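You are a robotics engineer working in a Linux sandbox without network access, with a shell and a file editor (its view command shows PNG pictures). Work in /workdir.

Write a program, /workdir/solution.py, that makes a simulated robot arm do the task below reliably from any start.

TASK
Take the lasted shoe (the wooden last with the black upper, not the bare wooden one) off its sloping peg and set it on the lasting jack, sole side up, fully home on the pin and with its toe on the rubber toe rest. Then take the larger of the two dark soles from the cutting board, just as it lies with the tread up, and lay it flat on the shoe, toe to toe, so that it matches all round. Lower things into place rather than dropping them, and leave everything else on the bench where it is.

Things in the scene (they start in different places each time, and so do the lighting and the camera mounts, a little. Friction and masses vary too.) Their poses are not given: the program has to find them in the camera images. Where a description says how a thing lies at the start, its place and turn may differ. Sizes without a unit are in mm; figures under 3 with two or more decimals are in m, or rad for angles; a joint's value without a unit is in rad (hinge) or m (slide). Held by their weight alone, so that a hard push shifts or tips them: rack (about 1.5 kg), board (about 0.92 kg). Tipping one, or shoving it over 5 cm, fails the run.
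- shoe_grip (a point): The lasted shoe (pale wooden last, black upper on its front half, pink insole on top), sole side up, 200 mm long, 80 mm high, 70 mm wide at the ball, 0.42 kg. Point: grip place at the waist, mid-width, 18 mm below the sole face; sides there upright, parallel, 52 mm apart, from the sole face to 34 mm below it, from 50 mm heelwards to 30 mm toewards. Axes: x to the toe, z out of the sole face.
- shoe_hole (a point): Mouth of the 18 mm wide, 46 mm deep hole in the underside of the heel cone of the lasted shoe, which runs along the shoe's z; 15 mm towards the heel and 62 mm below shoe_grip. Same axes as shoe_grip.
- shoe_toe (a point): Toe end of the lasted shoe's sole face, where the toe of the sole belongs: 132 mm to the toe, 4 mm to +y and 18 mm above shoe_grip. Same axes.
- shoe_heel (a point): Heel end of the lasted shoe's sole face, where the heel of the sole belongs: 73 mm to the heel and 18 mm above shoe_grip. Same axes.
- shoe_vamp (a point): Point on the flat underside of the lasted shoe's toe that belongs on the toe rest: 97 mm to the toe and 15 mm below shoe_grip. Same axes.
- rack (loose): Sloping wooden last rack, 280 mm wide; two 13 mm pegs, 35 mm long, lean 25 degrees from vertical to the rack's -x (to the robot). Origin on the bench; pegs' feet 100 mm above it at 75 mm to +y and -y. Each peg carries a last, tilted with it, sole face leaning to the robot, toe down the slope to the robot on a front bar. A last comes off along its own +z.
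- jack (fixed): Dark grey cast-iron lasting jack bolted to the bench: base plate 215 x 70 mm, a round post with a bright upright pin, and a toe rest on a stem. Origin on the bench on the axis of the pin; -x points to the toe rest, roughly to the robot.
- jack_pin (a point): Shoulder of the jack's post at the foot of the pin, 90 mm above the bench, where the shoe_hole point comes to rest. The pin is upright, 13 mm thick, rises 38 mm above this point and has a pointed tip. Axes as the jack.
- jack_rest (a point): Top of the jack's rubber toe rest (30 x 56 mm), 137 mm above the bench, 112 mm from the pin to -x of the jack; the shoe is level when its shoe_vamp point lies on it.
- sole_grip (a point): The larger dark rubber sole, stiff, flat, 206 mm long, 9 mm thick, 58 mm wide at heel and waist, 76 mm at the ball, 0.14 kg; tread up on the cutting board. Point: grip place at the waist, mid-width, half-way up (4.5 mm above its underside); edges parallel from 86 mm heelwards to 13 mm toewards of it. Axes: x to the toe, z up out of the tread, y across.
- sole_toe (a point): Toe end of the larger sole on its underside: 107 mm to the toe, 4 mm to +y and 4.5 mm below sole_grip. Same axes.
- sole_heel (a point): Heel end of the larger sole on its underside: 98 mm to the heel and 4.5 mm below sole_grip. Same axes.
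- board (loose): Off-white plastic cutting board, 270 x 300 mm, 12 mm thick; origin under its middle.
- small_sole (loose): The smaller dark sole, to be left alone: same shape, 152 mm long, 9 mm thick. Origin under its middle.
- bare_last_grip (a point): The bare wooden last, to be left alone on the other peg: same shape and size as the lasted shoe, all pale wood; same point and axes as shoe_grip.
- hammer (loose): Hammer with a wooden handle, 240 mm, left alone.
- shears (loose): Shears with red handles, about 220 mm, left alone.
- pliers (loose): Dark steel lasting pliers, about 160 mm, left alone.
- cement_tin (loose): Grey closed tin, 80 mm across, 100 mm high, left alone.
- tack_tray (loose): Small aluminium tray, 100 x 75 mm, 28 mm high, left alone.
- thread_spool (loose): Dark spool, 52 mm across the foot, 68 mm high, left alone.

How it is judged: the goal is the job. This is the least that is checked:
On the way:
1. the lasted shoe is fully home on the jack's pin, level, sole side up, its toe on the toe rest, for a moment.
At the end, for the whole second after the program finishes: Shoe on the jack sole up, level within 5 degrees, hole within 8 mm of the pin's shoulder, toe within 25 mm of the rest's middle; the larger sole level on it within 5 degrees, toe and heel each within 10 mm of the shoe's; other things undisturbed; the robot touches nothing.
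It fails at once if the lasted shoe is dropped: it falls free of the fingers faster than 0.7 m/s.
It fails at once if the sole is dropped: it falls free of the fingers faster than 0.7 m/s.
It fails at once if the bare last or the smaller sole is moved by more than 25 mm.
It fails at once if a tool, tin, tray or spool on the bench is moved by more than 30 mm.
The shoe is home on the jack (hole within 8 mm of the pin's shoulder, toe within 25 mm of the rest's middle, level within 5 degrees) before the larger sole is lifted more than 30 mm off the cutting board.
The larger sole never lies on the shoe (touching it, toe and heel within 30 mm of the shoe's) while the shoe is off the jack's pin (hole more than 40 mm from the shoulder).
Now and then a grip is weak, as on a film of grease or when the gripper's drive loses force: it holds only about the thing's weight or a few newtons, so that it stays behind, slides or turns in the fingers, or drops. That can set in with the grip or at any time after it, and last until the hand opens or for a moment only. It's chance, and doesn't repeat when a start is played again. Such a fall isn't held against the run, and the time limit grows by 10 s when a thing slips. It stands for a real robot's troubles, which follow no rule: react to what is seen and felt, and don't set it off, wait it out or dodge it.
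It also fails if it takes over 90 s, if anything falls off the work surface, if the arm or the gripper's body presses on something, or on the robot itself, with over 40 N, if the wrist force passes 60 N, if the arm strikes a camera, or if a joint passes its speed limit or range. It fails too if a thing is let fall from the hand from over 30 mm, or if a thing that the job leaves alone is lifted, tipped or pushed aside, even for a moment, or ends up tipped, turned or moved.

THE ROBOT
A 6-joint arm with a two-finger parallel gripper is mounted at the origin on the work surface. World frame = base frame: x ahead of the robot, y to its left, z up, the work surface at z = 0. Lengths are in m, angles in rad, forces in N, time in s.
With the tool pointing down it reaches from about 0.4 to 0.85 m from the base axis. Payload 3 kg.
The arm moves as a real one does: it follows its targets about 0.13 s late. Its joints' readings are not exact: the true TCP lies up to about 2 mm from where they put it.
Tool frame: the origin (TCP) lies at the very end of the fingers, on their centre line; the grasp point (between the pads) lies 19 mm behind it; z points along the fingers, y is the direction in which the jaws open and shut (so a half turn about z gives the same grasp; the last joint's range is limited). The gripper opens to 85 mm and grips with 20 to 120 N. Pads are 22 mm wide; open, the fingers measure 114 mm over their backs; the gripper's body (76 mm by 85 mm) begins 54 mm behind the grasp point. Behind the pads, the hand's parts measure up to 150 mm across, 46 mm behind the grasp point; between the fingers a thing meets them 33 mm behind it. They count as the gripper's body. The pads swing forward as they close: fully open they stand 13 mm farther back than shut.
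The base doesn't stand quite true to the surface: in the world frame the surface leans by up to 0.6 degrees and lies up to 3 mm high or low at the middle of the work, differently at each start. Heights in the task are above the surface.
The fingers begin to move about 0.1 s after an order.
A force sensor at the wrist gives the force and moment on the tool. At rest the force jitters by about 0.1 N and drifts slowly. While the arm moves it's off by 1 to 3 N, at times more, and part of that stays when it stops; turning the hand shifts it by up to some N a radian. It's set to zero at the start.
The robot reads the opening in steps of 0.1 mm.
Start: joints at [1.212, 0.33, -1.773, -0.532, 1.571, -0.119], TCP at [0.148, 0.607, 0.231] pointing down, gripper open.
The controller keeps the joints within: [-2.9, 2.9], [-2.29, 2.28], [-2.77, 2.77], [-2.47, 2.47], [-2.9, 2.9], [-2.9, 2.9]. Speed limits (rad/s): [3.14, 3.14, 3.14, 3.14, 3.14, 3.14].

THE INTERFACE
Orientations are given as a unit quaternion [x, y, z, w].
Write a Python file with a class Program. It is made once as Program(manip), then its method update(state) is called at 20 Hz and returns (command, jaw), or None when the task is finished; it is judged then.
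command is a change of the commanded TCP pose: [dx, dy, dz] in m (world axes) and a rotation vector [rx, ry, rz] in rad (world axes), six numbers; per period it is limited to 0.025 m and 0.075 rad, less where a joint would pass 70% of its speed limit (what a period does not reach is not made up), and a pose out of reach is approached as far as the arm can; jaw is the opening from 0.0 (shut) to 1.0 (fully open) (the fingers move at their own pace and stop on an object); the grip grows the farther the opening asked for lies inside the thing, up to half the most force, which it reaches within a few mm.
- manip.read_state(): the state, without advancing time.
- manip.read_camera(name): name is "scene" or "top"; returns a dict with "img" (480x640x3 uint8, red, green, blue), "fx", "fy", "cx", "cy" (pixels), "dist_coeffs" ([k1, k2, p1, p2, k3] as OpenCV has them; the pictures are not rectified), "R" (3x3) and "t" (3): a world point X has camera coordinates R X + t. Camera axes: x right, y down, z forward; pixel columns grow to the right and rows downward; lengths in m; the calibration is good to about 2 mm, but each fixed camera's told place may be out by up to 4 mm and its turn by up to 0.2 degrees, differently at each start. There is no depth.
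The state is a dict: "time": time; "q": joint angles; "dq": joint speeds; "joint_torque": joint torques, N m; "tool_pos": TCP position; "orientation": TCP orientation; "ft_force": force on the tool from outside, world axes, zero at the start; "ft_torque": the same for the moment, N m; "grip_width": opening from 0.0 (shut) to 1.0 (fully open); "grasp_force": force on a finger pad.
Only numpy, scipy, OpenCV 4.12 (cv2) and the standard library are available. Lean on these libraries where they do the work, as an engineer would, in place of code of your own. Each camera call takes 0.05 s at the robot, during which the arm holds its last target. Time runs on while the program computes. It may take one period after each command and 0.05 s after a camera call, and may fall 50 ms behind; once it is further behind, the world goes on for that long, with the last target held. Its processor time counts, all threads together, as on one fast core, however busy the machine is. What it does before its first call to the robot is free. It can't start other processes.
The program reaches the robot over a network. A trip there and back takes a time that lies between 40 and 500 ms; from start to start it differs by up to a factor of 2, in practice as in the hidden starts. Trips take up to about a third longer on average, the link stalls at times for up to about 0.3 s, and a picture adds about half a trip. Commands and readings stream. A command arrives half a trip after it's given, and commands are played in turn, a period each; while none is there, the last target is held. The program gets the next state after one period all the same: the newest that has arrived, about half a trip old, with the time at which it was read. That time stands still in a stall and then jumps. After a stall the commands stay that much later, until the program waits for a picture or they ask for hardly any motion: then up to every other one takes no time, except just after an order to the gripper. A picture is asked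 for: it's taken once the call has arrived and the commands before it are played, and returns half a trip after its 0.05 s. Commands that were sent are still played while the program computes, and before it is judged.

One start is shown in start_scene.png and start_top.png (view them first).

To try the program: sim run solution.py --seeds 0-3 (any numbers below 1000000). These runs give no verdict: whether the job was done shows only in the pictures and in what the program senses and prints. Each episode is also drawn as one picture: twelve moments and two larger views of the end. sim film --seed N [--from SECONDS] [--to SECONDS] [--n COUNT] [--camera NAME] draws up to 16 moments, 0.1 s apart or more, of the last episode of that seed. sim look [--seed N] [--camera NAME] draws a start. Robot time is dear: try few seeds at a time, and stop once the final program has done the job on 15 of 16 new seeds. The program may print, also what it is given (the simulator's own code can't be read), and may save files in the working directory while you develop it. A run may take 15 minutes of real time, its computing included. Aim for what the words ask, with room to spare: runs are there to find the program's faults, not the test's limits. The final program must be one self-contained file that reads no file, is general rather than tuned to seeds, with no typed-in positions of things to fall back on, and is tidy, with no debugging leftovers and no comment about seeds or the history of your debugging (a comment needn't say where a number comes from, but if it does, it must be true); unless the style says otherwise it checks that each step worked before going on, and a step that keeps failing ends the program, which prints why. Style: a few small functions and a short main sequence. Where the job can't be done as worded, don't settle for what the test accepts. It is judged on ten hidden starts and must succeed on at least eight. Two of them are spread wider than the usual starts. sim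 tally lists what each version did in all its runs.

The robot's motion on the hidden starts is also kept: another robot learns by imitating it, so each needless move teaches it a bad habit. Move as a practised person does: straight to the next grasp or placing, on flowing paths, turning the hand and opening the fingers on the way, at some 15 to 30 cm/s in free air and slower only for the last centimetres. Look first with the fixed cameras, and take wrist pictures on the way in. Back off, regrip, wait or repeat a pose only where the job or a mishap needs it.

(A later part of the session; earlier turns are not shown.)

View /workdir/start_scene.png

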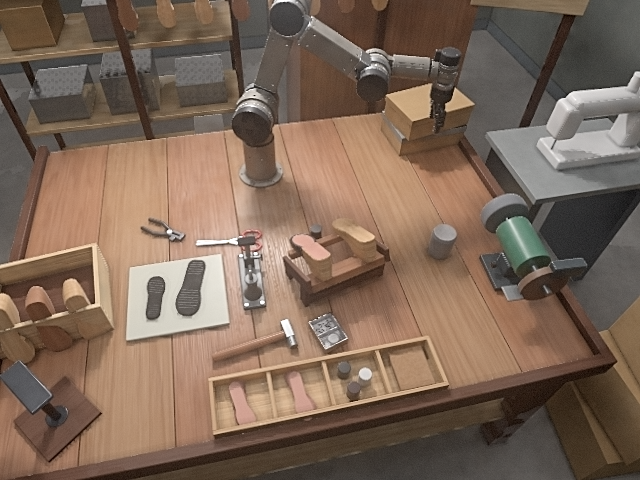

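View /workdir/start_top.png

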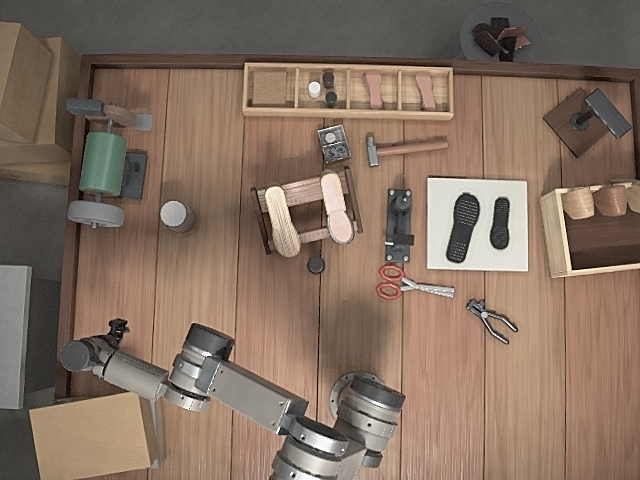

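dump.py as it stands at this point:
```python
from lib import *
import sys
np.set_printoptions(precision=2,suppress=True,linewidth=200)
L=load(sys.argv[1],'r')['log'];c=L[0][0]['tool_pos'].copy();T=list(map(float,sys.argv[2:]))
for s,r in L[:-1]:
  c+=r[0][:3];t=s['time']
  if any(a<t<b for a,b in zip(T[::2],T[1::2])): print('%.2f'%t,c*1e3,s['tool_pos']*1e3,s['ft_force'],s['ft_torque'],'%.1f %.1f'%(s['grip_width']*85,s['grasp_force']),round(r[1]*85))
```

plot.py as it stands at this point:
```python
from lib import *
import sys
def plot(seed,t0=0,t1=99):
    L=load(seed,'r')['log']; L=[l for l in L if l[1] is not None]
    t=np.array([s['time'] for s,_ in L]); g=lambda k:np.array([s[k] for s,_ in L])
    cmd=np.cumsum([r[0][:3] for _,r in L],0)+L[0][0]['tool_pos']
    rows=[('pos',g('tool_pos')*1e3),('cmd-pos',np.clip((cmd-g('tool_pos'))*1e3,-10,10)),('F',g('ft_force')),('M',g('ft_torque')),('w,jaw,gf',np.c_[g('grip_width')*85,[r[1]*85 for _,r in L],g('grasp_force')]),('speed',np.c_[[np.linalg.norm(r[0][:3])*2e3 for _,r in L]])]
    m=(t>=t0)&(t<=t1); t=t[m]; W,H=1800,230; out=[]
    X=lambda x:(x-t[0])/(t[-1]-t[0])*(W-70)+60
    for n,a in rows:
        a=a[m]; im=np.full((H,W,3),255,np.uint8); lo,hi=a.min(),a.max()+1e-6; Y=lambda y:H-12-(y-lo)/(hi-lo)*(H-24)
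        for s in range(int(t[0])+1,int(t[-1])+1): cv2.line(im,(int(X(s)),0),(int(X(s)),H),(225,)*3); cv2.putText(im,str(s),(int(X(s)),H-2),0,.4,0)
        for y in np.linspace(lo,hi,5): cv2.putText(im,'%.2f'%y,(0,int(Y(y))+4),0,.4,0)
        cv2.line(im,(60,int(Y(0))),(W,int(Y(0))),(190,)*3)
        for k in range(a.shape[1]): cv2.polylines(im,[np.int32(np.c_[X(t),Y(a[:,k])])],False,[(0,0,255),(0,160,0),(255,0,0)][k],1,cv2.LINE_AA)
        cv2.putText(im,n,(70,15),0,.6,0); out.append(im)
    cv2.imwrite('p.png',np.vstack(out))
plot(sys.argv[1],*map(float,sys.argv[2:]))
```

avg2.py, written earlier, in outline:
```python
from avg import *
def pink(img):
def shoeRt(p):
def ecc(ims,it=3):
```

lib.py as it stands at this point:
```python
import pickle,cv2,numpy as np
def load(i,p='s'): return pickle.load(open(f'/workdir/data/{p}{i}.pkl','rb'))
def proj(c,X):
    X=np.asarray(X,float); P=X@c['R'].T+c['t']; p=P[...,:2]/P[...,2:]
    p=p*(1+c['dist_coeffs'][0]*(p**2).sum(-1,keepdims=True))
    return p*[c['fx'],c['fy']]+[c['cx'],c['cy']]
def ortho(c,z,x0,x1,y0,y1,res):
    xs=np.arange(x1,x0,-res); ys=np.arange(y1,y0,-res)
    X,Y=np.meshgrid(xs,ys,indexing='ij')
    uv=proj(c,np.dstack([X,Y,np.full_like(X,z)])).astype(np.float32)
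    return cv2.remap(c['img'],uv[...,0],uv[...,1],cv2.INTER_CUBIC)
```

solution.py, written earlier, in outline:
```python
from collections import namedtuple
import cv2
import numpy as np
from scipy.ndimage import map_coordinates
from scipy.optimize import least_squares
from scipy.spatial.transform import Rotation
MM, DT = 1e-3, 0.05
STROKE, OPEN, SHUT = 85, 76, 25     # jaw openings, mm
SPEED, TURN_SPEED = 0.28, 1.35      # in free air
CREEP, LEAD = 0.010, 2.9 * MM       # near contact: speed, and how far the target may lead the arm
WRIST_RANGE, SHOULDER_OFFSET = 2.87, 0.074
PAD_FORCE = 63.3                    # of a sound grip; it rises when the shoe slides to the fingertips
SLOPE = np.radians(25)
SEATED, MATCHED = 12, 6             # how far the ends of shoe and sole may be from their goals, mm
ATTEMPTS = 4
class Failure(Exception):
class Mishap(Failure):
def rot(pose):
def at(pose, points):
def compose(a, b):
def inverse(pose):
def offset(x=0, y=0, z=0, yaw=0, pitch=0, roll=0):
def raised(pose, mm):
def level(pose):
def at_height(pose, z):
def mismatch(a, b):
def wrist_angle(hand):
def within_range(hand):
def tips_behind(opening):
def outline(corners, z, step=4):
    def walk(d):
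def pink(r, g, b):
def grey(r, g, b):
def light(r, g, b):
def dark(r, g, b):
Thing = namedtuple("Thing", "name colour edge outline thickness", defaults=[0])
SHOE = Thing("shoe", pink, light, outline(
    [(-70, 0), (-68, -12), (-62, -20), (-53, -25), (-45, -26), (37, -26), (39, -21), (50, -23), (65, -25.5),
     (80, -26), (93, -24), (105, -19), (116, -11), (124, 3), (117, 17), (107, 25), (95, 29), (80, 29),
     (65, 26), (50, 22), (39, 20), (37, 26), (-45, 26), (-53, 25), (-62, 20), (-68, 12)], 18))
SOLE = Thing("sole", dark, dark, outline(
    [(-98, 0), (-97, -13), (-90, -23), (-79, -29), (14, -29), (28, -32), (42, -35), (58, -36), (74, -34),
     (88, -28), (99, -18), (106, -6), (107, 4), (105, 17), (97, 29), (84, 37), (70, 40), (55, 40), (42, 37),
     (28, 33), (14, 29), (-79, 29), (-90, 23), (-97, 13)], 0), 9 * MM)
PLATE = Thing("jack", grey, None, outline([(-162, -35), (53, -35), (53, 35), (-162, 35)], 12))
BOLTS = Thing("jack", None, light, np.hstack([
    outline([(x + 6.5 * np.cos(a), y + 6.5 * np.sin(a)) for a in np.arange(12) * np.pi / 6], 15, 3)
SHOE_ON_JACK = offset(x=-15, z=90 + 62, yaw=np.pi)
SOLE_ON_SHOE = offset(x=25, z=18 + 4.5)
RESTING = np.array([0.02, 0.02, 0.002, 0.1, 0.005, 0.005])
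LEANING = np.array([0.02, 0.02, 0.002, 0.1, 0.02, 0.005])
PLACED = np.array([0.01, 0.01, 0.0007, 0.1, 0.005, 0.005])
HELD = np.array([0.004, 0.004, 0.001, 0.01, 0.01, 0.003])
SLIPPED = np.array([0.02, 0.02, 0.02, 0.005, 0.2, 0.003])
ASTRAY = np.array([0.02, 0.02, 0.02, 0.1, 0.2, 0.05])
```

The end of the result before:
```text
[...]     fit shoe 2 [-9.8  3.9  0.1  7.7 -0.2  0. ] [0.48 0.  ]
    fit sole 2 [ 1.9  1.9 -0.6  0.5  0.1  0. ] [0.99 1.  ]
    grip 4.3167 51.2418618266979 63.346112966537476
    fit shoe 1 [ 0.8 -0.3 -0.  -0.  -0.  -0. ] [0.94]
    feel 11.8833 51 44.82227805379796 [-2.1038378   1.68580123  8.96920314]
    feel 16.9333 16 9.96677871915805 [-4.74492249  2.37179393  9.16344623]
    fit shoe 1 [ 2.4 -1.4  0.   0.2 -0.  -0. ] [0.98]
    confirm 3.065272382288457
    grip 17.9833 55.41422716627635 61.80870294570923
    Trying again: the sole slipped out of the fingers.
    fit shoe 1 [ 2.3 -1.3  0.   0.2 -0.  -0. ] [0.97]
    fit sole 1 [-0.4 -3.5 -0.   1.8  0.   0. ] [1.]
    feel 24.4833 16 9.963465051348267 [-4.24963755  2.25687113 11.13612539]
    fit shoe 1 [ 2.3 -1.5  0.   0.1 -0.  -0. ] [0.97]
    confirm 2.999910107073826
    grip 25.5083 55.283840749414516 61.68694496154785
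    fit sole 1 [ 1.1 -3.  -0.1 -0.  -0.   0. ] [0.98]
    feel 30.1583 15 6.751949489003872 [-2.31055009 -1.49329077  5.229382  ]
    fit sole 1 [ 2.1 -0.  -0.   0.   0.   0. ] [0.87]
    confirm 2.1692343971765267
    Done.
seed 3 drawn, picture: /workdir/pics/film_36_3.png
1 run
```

```bash
cd /workdir; python3 dump.py 1 4 5.3 8.3 9.5 12.3 13.3; python3 plot.py 1; sim tally
```

View /workdir/pics/film_34_1.png

```text
4.03 [495.38 275.31 117.24] [495.06 275.5  118.8 ] [-7.66 -4.75  2.99] [-0.9   0.18 -0.41] 63.2 2.1 25
4.07 [495.38 275.31 117.24] [495.39 275.1  118.7 ] [-8.92 -7.83  4.32] [-1.39  0.48 -0.76] 57.2 3.6 25
4.12 [495.32 275.31 117.36] [495.61 275.15 118.95] [-3.73 -4.43  3.41] [-1.07 -0.17 -0.36] 51.4 61.7 56
4.17 [495.07 275.32 117.93] [495.69 275.19 119.01] [-6.97 -1.87  1.16] [-0.56  0.43 -0.26] 51.4 61.4 56
4.22 [494.42 275.33 119.4 ] [495.69 275.2  119.01] [-6.99 -1.95  1.19] [-0.57  0.41 -0.27] 51.4 61.4 56
4.28 [493.18 275.36 122.21] [495.78 275.24 118.96] [-11.93  -2.42  10.47] [-0.86  0.55 -0.42] 51.4 62.6 56
4.31 [491.19 275.41 126.71] [495.84 275.26 118.95] [-12.26  -2.91  11.12] [-0.93  0.54 -0.48] 51.4 62.7 56
4.38 [488.41 275.48 132.99] [495.86 275.27 118.95] [-12.22  -2.87  10.78] [-0.94  0.55 -0.48] 51.4 62.8 56
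4.42 [484.88 275.57 140.96] [495.78 275.35 118.82] [-6.14 -0.05 -1.82] [-0.01  0.35 -0.03] 55.7 0.0 56
4.47 [480.76 275.67 150.27] [495.78 275.39 118.84] [-5.75  0.19 -1.57] [ 0.01  0.3  -0.03] 55.9 0.0 56
4.53 [476.25 275.78 160.48] [496.04 275.51 119.94] [-4.71  0.53 -1.78] [ 0.02  0.34 -0.03] 55.9 0.0 56
4.58 [471.53 275.89 171.14] [496.16 275.57 123.08] [-4.38  0.39 -0.87] [ 0.03  0.27 -0.01] 55.9 0.0 56
4.62 [466.76 276.01 181.92] [494.77 274.9  126.97] [-4.01  0.23 -1.97] [ 0.03  0.31 -0.03] 55.9 0.0 56
4.67 [461.99 276.12 192.7 ] [492.87 274.11 132.66] [-4.53 -1.67 -2.75] [-0.    0.28 -0.03] 55.9 0.0 56
4.72 [457.35 276.1  203.36] [490.   274.03 139.94] [-4.78 -0.34 -0.87] [-0.    0.29 -0.03] 55.9 0.0 56
4.78 [453.19 275.57 213.57] [486.4  274.3  148.54] [-5.13 -0.74 -1.69] [ 0.01  0.3  -0.01] 55.9 0.0 25
4.82 [450.   274.02 222.88] [482.98 274.68 156.48] [-5.92  0.25 -2.05] [ 0.02  0.28 -0.02] 55.9 0.0 25
4.88 [448.24 270.93 230.85] [477.89 275.09 168.41] [-4.78  0.25 -0.98] [ 0.01  0.29 -0.02] 55.9 0.0 25
4.92 [448.29 265.94 237.13] [473.42 275.22 179.07] [-6.25  0.47 -2.55] [ 0.01  0.3  -0.02] 55.9 0.0 25
4.97 [450.27 258.91 241.63] [468.84 275.39 189.83] [-6.43 -0.62 -0.06] [ 0.01  0.3  -0.02] 55.9 0.0 25
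5.03 [454.04 249.97 244.44] [464.39 275.33 200.46] [-6.36 -0.65 -0.87] [ 0.02  0.31 -0.02] 55.9 0.0 25
5.08 [459.25 239.5  245.91] [460.34 274.82 210.7 ] [-6.93  0.99 -1.31] [ 0.02  0.32 -0.03] 50.2 0.0 25
5.12 [465.43 228.   246.48] [457.54 273.7  218.67] [-5.72 -0.85 -1.17] [-0.03  0.28 -0.04] 44.1 0.0 25
5.17 [465.43 228.   246.48] [454.34 271.58 228.62] [-6.91  0.47 -0.37] [0.09 0.35 0.  ] 35.3 0.0 76
5.22 [465.43 228.   246.48] [453.27 268.17 234.24] [-6.4   1.9  -0.79] [ 0.07  0.31 -0.01] 29.1 0.0 76
5.26 [465.43 228.   246.48] [452.94 263.54 238.01] [-6.61  2.61 -2.87] [0.07 0.32 0.  ] 25.3 0.0 76
8.33 [497.56 279.5  117.27] [496.39 281.29 118.49] [-6.05  0.18 -1.24] [ 0.02  0.29 -0.03] 72.5 0.0 25
8.38 [497.56 279.5  117.27] [496.77 280.88 118.29] [-6.02  0.17 -0.75] [ 0.02  0.31 -0.02] 65.7 0.0 25
8.43 [497.56 279.5  117.27] [497.39 280.06 118.44] [-6.87 -6.72  3.86] [-1.23  0.02 -0.6 ] 58.4 3.4 25
8.48 [497.51 279.5  117.39] [497.69 279.96 118.67] [-17.89   9.76  21.87] [ 0.91  0.27 -0.11] 51.2 52.6 25
8.53 [497.26 279.52 117.96] [497.77 280.05 118.77] [-7.39 -1.3   2.59] [-0.53  0.35 -0.19] 51.2 62.6 25
8.58 [496.61 279.56 119.42] [497.77 280.05 118.77] [-7.13 -1.35  2.06] [-0.49  0.34 -0.19] 51.2 62.7 25
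8.62 [495.37 279.62 122.23] [497.77 280.05 118.77] [-6.99 -1.02  1.95] [-0.4   0.35 -0.3 ] 51.2 62.9 25
8.68 [493.38 279.74 126.72] [497.77 280.05 118.77] [-7.19 -0.9   1.99] [-0.37  0.35 -0.34] 51.2 62.9 25
8.72 [490.61 279.89 132.99] [497.86 279.86 118.75] [-10.17  -1.37   1.36] [-0.42  0.8  -0.41] 51.2 62.7 25
8.78 [487.09 280.09 140.94] [497.9  279.77 118.73] [-5.95 -1.9  -2.91] [-0.44  0.43 -0.33] 51.6 19.7 25
8.83 [482.97 280.32 150.24] [497.95 279.79 118.95] [-6.14 -2.69 -4.58] [-0.54  0.52 -0.37] 51.6 14.4 25
8.88 [478.46 280.57 160.43] [498.37 279.95 121.06] [-4.95 -4.43 -2.43] [-0.87  0.33 -0.55] 51.6 13.7 25
8.93 [473.75 280.83 171.07] [497.28 279.51 125.03] [-6.23  1.72 -4.13] [0.14 0.32 0.02] 51.6 10.5 25
8.98 [468.99 281.1  181.83] [495.68 278.71 130.24] [-5.51  0.9  -2.97] [0.16 0.31 0.02] 51.6 8.6 25
9.03 [464.23 281.37 192.59] [493.3  278.28 137.06] [-5.23  0.19 -3.4 ] [0.11 0.29 0.02] 51.6 6.8 25
9.07 [459.59 281.5  203.23] [491.17 278.36 142.36] [-4.91  0.75 -3.06] [0.05 0.3  0.  ] 51.5 9.9 25
9.12 [455.42 281.12 213.42] [486.72 278.81 152.84] [-5.47  0.25 -1.96] [-0.08  0.31 -0.03] 51.2 13.0 25
9.18 [452.18 279.73 222.71] [481.71 279.55 164.53] [-5.62  0.7  -0.9 ] [ 0.    0.29 -0.02] 44.6 0.0 25
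9.23 [452.18 279.73 222.71] [477.16 280.23 175.07] [-4.92  0.28 -0.3 ] [ 0.03  0.3  -0.03] 36.8 0.0 76
9.28 [452.18 279.73 222.71] [472.64 280.48 185.82] [-4.86  0.35 -0.75] [ 0.02  0.3  -0.03] 28.9 0.0 76
9.33 [452.18 279.73 222.71] [468.13 280.68 196.5 ] [-6.29 -0.17 -0.84] [ 0.02  0.3  -0.03] 25.2 0.0 76
9.38 [452.18 279.73 222.71] [463.92 280.5  206.88] [-7.87 -0.15 -0.74] [ 0.01  0.3  -0.03] 25.0 0.0 76
9.43 [452.18 279.73 222.71] [460.55 280.26 215.38] [-6.48  0.46  0.81] [ 0.01  0.27 -0.04] 25.0 0.0 76
9.48 [452.18 279.73 222.71] [458.62 279.94 220.38] [-6.43  0.75 -0.73] [-0.    0.3  -0.03] 28.6 0.0 76
12.34 [499.74 283.23 117.3 ] [498.73 284.74 118.37] [-5.35 -0.04 -1.41] [ 0.03  0.29 -0.03] 73.7 0.0 25
12.40 [499.74 283.23 117.3 ] [499.13 284.35 118.18] [-5.69  0.02 -0.81] [ 0.02  0.29 -0.03] 65.7 0.0 25
12.45 [499.74 283.23 117.3 ] [499.58 283.72 118.25] [-10.59  -8.82   6.48] [-1.71  0.47 -0.86] 58.4 4.7 25
12.50 [499.69 283.23 117.42] [499.94 283.5  118.6 ] [-19.81  10.3   26.35] [ 0.82  0.21 -0.05] 51.2 50.2 25
12.53 [499.44 283.24 117.98] [500.03 283.61 118.72] [-7.2  -1.86  0.55] [-0.46  0.52 -0.24] 51.2 62.6 25
12.59 [498.79 283.27 119.45] [500.03 283.61 118.72] [-7.34 -1.28  1.86] [-0.5   0.47 -0.27] 51.2 62.8 25
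12.65 [497.55 283.33 122.26] [500.03 283.62 118.72] [-7.35 -1.44  1.91] [-0.52  0.46 -0.28] 51.2 62.8 25
12.69 [495.58 283.41 126.74] [500.03 283.62 118.72] [-7.39 -1.4   1.98] [-0.52  0.46 -0.27] 51.2 62.8 25
12.75 [492.81 283.54 133.02] [500.03 283.62 118.72] [-7.44 -1.56  1.79] [-0.51  0.45 -0.28] 51.2 62.8 25
12.79 [489.31 283.7  140.97] [500.03 283.62 118.72] [-7.36 -1.41  1.87] [-0.52  0.46 -0.27] 51.2 62.8 25
12.84 [485.21 283.88 150.26] [500.02 283.61 118.76] [-5.86 -1.44 -4.07] [-0.44  0.59 -0.26] 51.1 62.6 25
12.90 [480.72 284.08 160.45] [500.27 283.71 121.1 ] [-4.05 -1.09 -6.55] [-0.36  0.6  -0.3 ] 51.1 63.3 25
12.95 [476.03 284.29 171.09] [499.19 283.34 124.63] [-4.87  0.98 -5.25] [ 0.05  0.56 -0.01] 51.1 63.4 25
13.00 [471.29 284.51 181.85] [497.53 282.54 129.81] [-5.74 -0.57 -5.28] [ 0.05  0.54 -0.02] 51.1 63.4 25
13.05 [466.54 284.72 192.61] [495.24 281.89 136.61] [-5.95  0.44 -5.58] [-0.02  0.51 -0.03] 51.1 63.3 25
13.09 [461.92 284.79 203.25] [492.57 281.93 143.33] [-5.57  2.3  -6.18] [ 0.01  0.52 -0.04] 51.1 63.4 25
13.15 [457.77 284.36 213.44] [488.07 282.39 154.06] [-5.77  1.99 -4.7 ] [ 0.02  0.52 -0.02] 51.1 63.3 25
13.20 [454.53 282.91 222.73] [483.73 282.99 164.09] [-5.58  0.51 -4.36] [ 0.02  0.53 -0.03] 51.1 63.4 25
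13.24 [452.69 279.93 230.68] [479.97 283.45 172.81] [-4.13  1.35 -5.46] [ 0.04  0.53 -0.02] 51.1 63.3 25
version 1, probe.py: 20 runs, on seeds 0-19; peak wrist force 0 N, highest fall 0 mm, largest shift of a thing to be left alone 0 mm
version 2, dev.py: 1 runs, on seeds 0; peak wrist force 52 N, highest fall 0 mm, largest shift of a thing to be left alone 7 mm
version 3, dev.py: 4 runs, on seeds 7-10; peak wrist force 36 N, highest fall 136 mm, largest shift of a thing to be left alone 12 mm
version 4, dev.py: 8 runs, on seeds 11-18; peak wrist force 51 N, highest fall 0 mm, largest shift of a thing to be left alone 2 mm
version 5, dev.py: 1 runs, on seeds 1; peak wrist force 22 N, highest fall 1 mm, largest shift of a thing to be left alone 14 mm
version 6, dev.py: 1 runs, on seeds 2; peak wrist force 21 N, highest fall 0 mm, largest shift of a thing to be left alone 2 mm
version 7, dev.py: 1 runs, on seeds 3; peak wrist force 31 N, highest fall 46 mm, largest shift of a thing to be left alone 3 mm
The program as it stands hasn't run.
```

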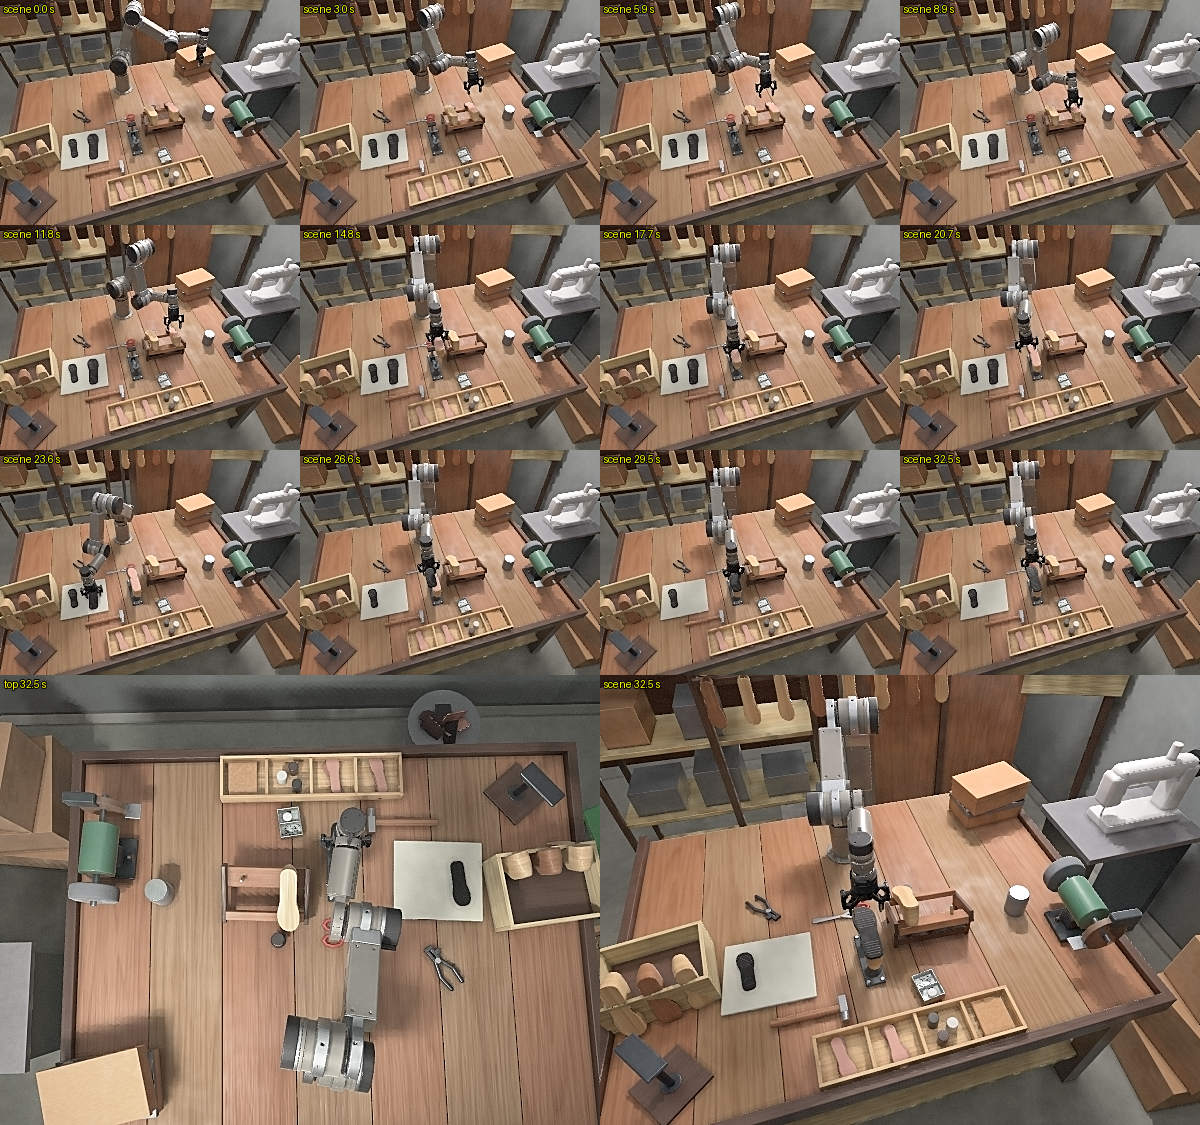

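```bash
cd /workdir; python3 - <<'E'
from avg2 import *
o=[]
for n in ('scene','top'):
  o.append(np.hstack([np.mean([view(load(i)[n],np.eye(3),[0,0,0],(-.12,.12),(-.12,.12),z,.0004) for i in S],0) for z,S in ((.012,range(20)),(.012,[1]),(.012,[6]))]))
cv2.imwrite('a.png',np.vstack(o)[...,::-1].astype(np.uint8))
E
```

View /workdir/a.png

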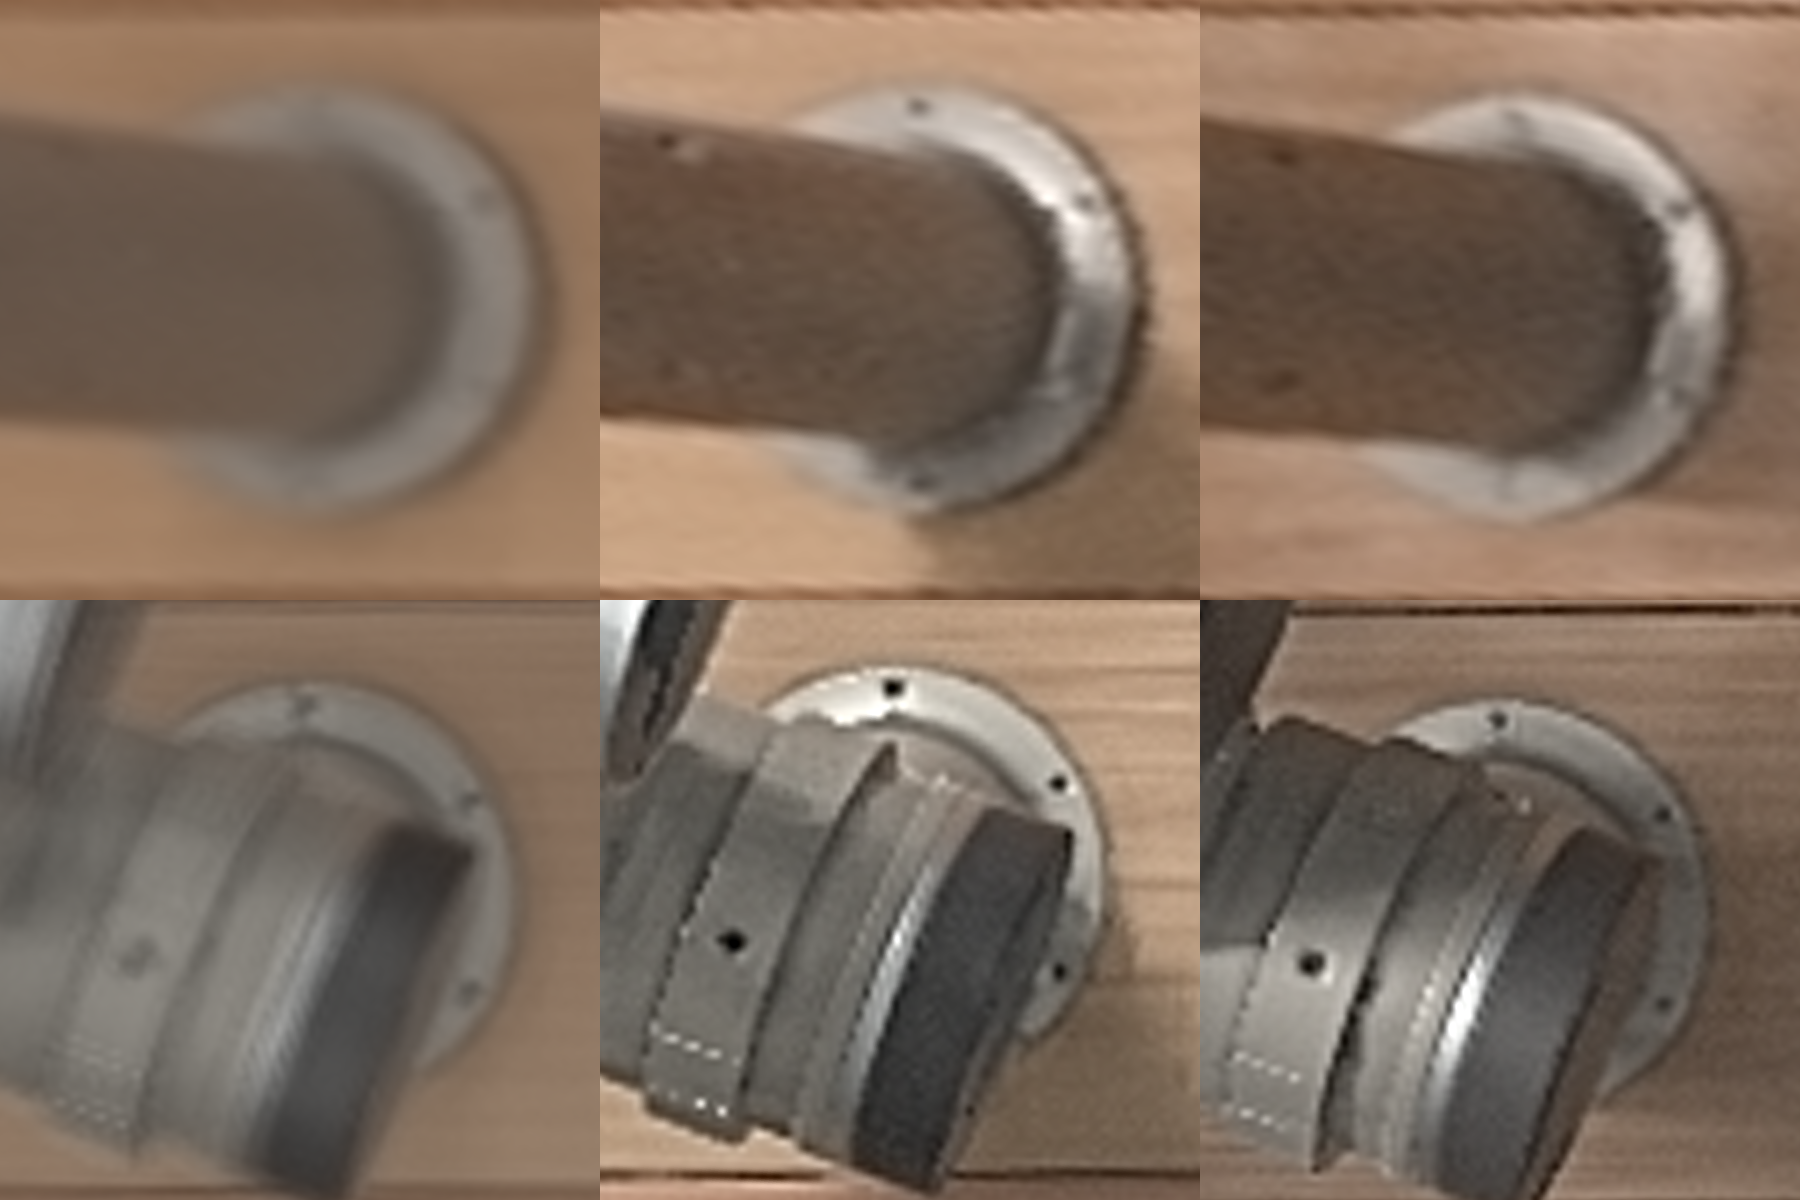

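```bash
cd /workdir; cat > t5.py <<'E'
import builtins,solution as S
from solution import *
from lib import load
S.print=lambda *a:None
def metal(r,g,b): return 2*np.log(b/r)
def arc(a0,a1,R=86,z=12):
    o=outline([(R*np.cos(a),R*np.sin(a)) for a in np.radians(range(0,360,6))],z)
    a=np.degrees(np.arctan2(o[0,:,1],o[0,:,0])); return o[:,(a>a0)&(a<a1)]
class M:
    def __init__(s,d): s.d=d
    def read_camera(s,n): return s.d[n]
    def read_state(s): return s.d['st']
hand={1:(2.3,2.3),2:(3.2,1.5),3:(-.3,0),8:(-1.3,-1.2),9:(3,1),10:(1.4,2.3),11:(-2.1,-.8),12:(-1.7,2),13:(1.4,1.7),14:(2,2.3),15:(2.6,2.6),16:(1.2,1.9),17:(.5,1.2),18:(2.4,2.9),7:(1.4,np.nan)}
board={2:11.9,3:10,1:5.8,8:7.8,9:10.3,10:7.8,11:8.7,12:3.6,13:11,14:6.3,15:9.9,16:5.4,17:5.8,18:5.3,7:11.7}
R=[]
for i in range(20):
    d=load(i); r=Robot(M(d),d['st']); a=survey(r); o=[]
    for n,T in (('top',arc(-45,120)),('scene',arc(-120,120))):
        f=fit([dict(d[n],shift=0)],Thing('b',None,metal,T),np.zeros(6),np.zeros(6),slack=3)
        o+=[*f.shifts[0],f.match]
    o+=[*r.shifts['top'],*r.shifts['scene']]
    print(i,np.round(o,2),hand.get(i),board.get(i))
    if i in hand: R.append(o+[*hand[i],board[i]])
R=np.array(R);print(R.mean(0).round(2),R.std(0).round(2))
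et=-(R[:,0]-R[:,6])*2.9; es=(R[:,3]-R[:,8])*3.6
print(np.c_[et,es,R[:,10:12]].round(1))
for p in (et,es,(et+es)/2): print(np.std(R[:,10]),np.std(R[:,10]-p),np.mean(R[:,10]-p),np.nanstd(R[:,11]),np.nanstd(R[:,11]-p),np.corrcoef(p,R[:,10])[0,1])
E
python3 t5.py
```

```text
0 [-0.8  -0.98  1.    0.65 -1.88  0.98  0.09 -1.13 -0.17 -1.31] None None
1 [-2.55  1.63  0.97  0.61  0.95  0.98 -0.8   0.42 -0.68  0.64] (2.3, 2.3) 5.8
2 [-0.07 -2.07  1.    1.73  0.83  1.    0.46 -0.4   0.38 -0.57] (3.2, 1.5) 11.9
3 [ 1.25 -0.21  1.   -0.04  1.78  1.    0.3   0.14  0.35  0.12] (-0.3, 0) 10
4 [ 0.39  1.65  1.   -0.37 -1.08  0.99  0.21 -0.39  0.1  -0.61] None None
5 [-0.69  0.33  1.   -0.62  0.41  0.99 -0.21 -0.05 -0.24 -0.02] None None
6 [ 1.99  0.92  0.98 -0.35  0.82  0.99  0.39  0.04  0.4  -0.09] None None
7 [ 1.33 -0.18  1.    0.68 -0.15  1.    0.33 -0.52  0.18 -0.64] (1.4, nan) 11.7
8 [0.57 0.27 1.   0.19 2.07 0.93 0.03 0.36 0.13 0.43] (-1.3, -1.2) 7.8
9 [-0.74 -1.43  1.    1.34  0.11  1.    0.36 -0.51  0.28 -0.71] (3, 1) 10.3
10 [-0.22  0.53  1.    1.25  1.15  1.    0.53  0.29  0.61  0.19] (1.4, 2.3) 7.8
11 [ 0.89  1.94  1.   -1.02  0.3   0.96 -0.25  0.09 -0.25  0.18] (-2.1, -0.8) 8.7
12 [-0.88 -0.27  1.    0.17  2.3   0.88 -0.25  0.15 -0.22  0.26] (-1.7, 2) 3.6
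13 [-0.1  -0.84  1.    0.48  0.86  1.   -0.15 -0.27 -0.23 -0.32] (1.4, 1.7) 11
14 [-0.44  0.86  1.    0.79  0.81  0.96  0.11 -0.03  0.11 -0.02] (2, 2.3) 6.3
15 [-0.37  0.71  1.    0.83  1.27  1.   -0.1   0.29 -0.03  0.43] (2.6, 2.6) 9.9
16 [ 1.85  1.04  1.    1.34  0.79  0.98  0.93  0.13  0.98 -0.1 ] (1.2, 1.9) 5.4
17 [-1.74  1.88  1.    0.03  1.76  0.97 -0.57  0.58 -0.42  0.92] (0.5, 1.2) 5.8
18 [-0.47 -0.15  1.    1.66  1.71  0.99  0.18  0.02  0.2   0.04] (2.4, 2.9) 5.3
19 [-0.64 -0.8   1.   -0.12 -0.23  0.99 -0.52 -0.66 -0.68 -0.55] None None
[-0.11  0.25  1.    0.67  1.1   0.98  0.07  0.05  0.09  0.06  1.07   nan
  8.09] [1.13 1.12 0.01 0.71 0.69 0.03 0.43 0.33 0.4  0.45 1.65  nan 2.55]
[[ 5.1  4.6  2.3  2.3]
 [ 1.5  4.8  3.2  1.5]
 [-2.8 -1.4 -0.3  0. ]
 [-2.9  1.8  1.4  nan]
 [-1.6  0.2 -1.3 -1.2]
 [ 3.2  3.8  3.   1. ]
 [ 2.2  2.3  1.4  2.3]
 [-3.3 -2.8 -2.1 -0.8]
 [ 1.9  1.4 -1.7  2. ]
 [-0.1  2.5  1.4  1.7]
 [ 1.6  2.4  2.   2.3]
 [ 0.8  3.1  2.6  2.6]
 [-2.7  1.3  1.2  1.9]
 [ 3.4  1.6  0.5  1.2]
 [ 1.9  5.3  2.4  2.9]]
1.6458702527504678 2.2366549537357154 0.5258109056122948 1.212709060453546 1.984962451828409 0.49814866647314204
1.6458702527504678 1.1320909017023415 -1.007451513464908 1.212709060453546 1.5410459121105902 0.8543479235770193
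1.6458702527504678 1.533275608255809 -0.24082030392630666 1.212709060453546 1.5820687741283161 0.7117545426966346
```

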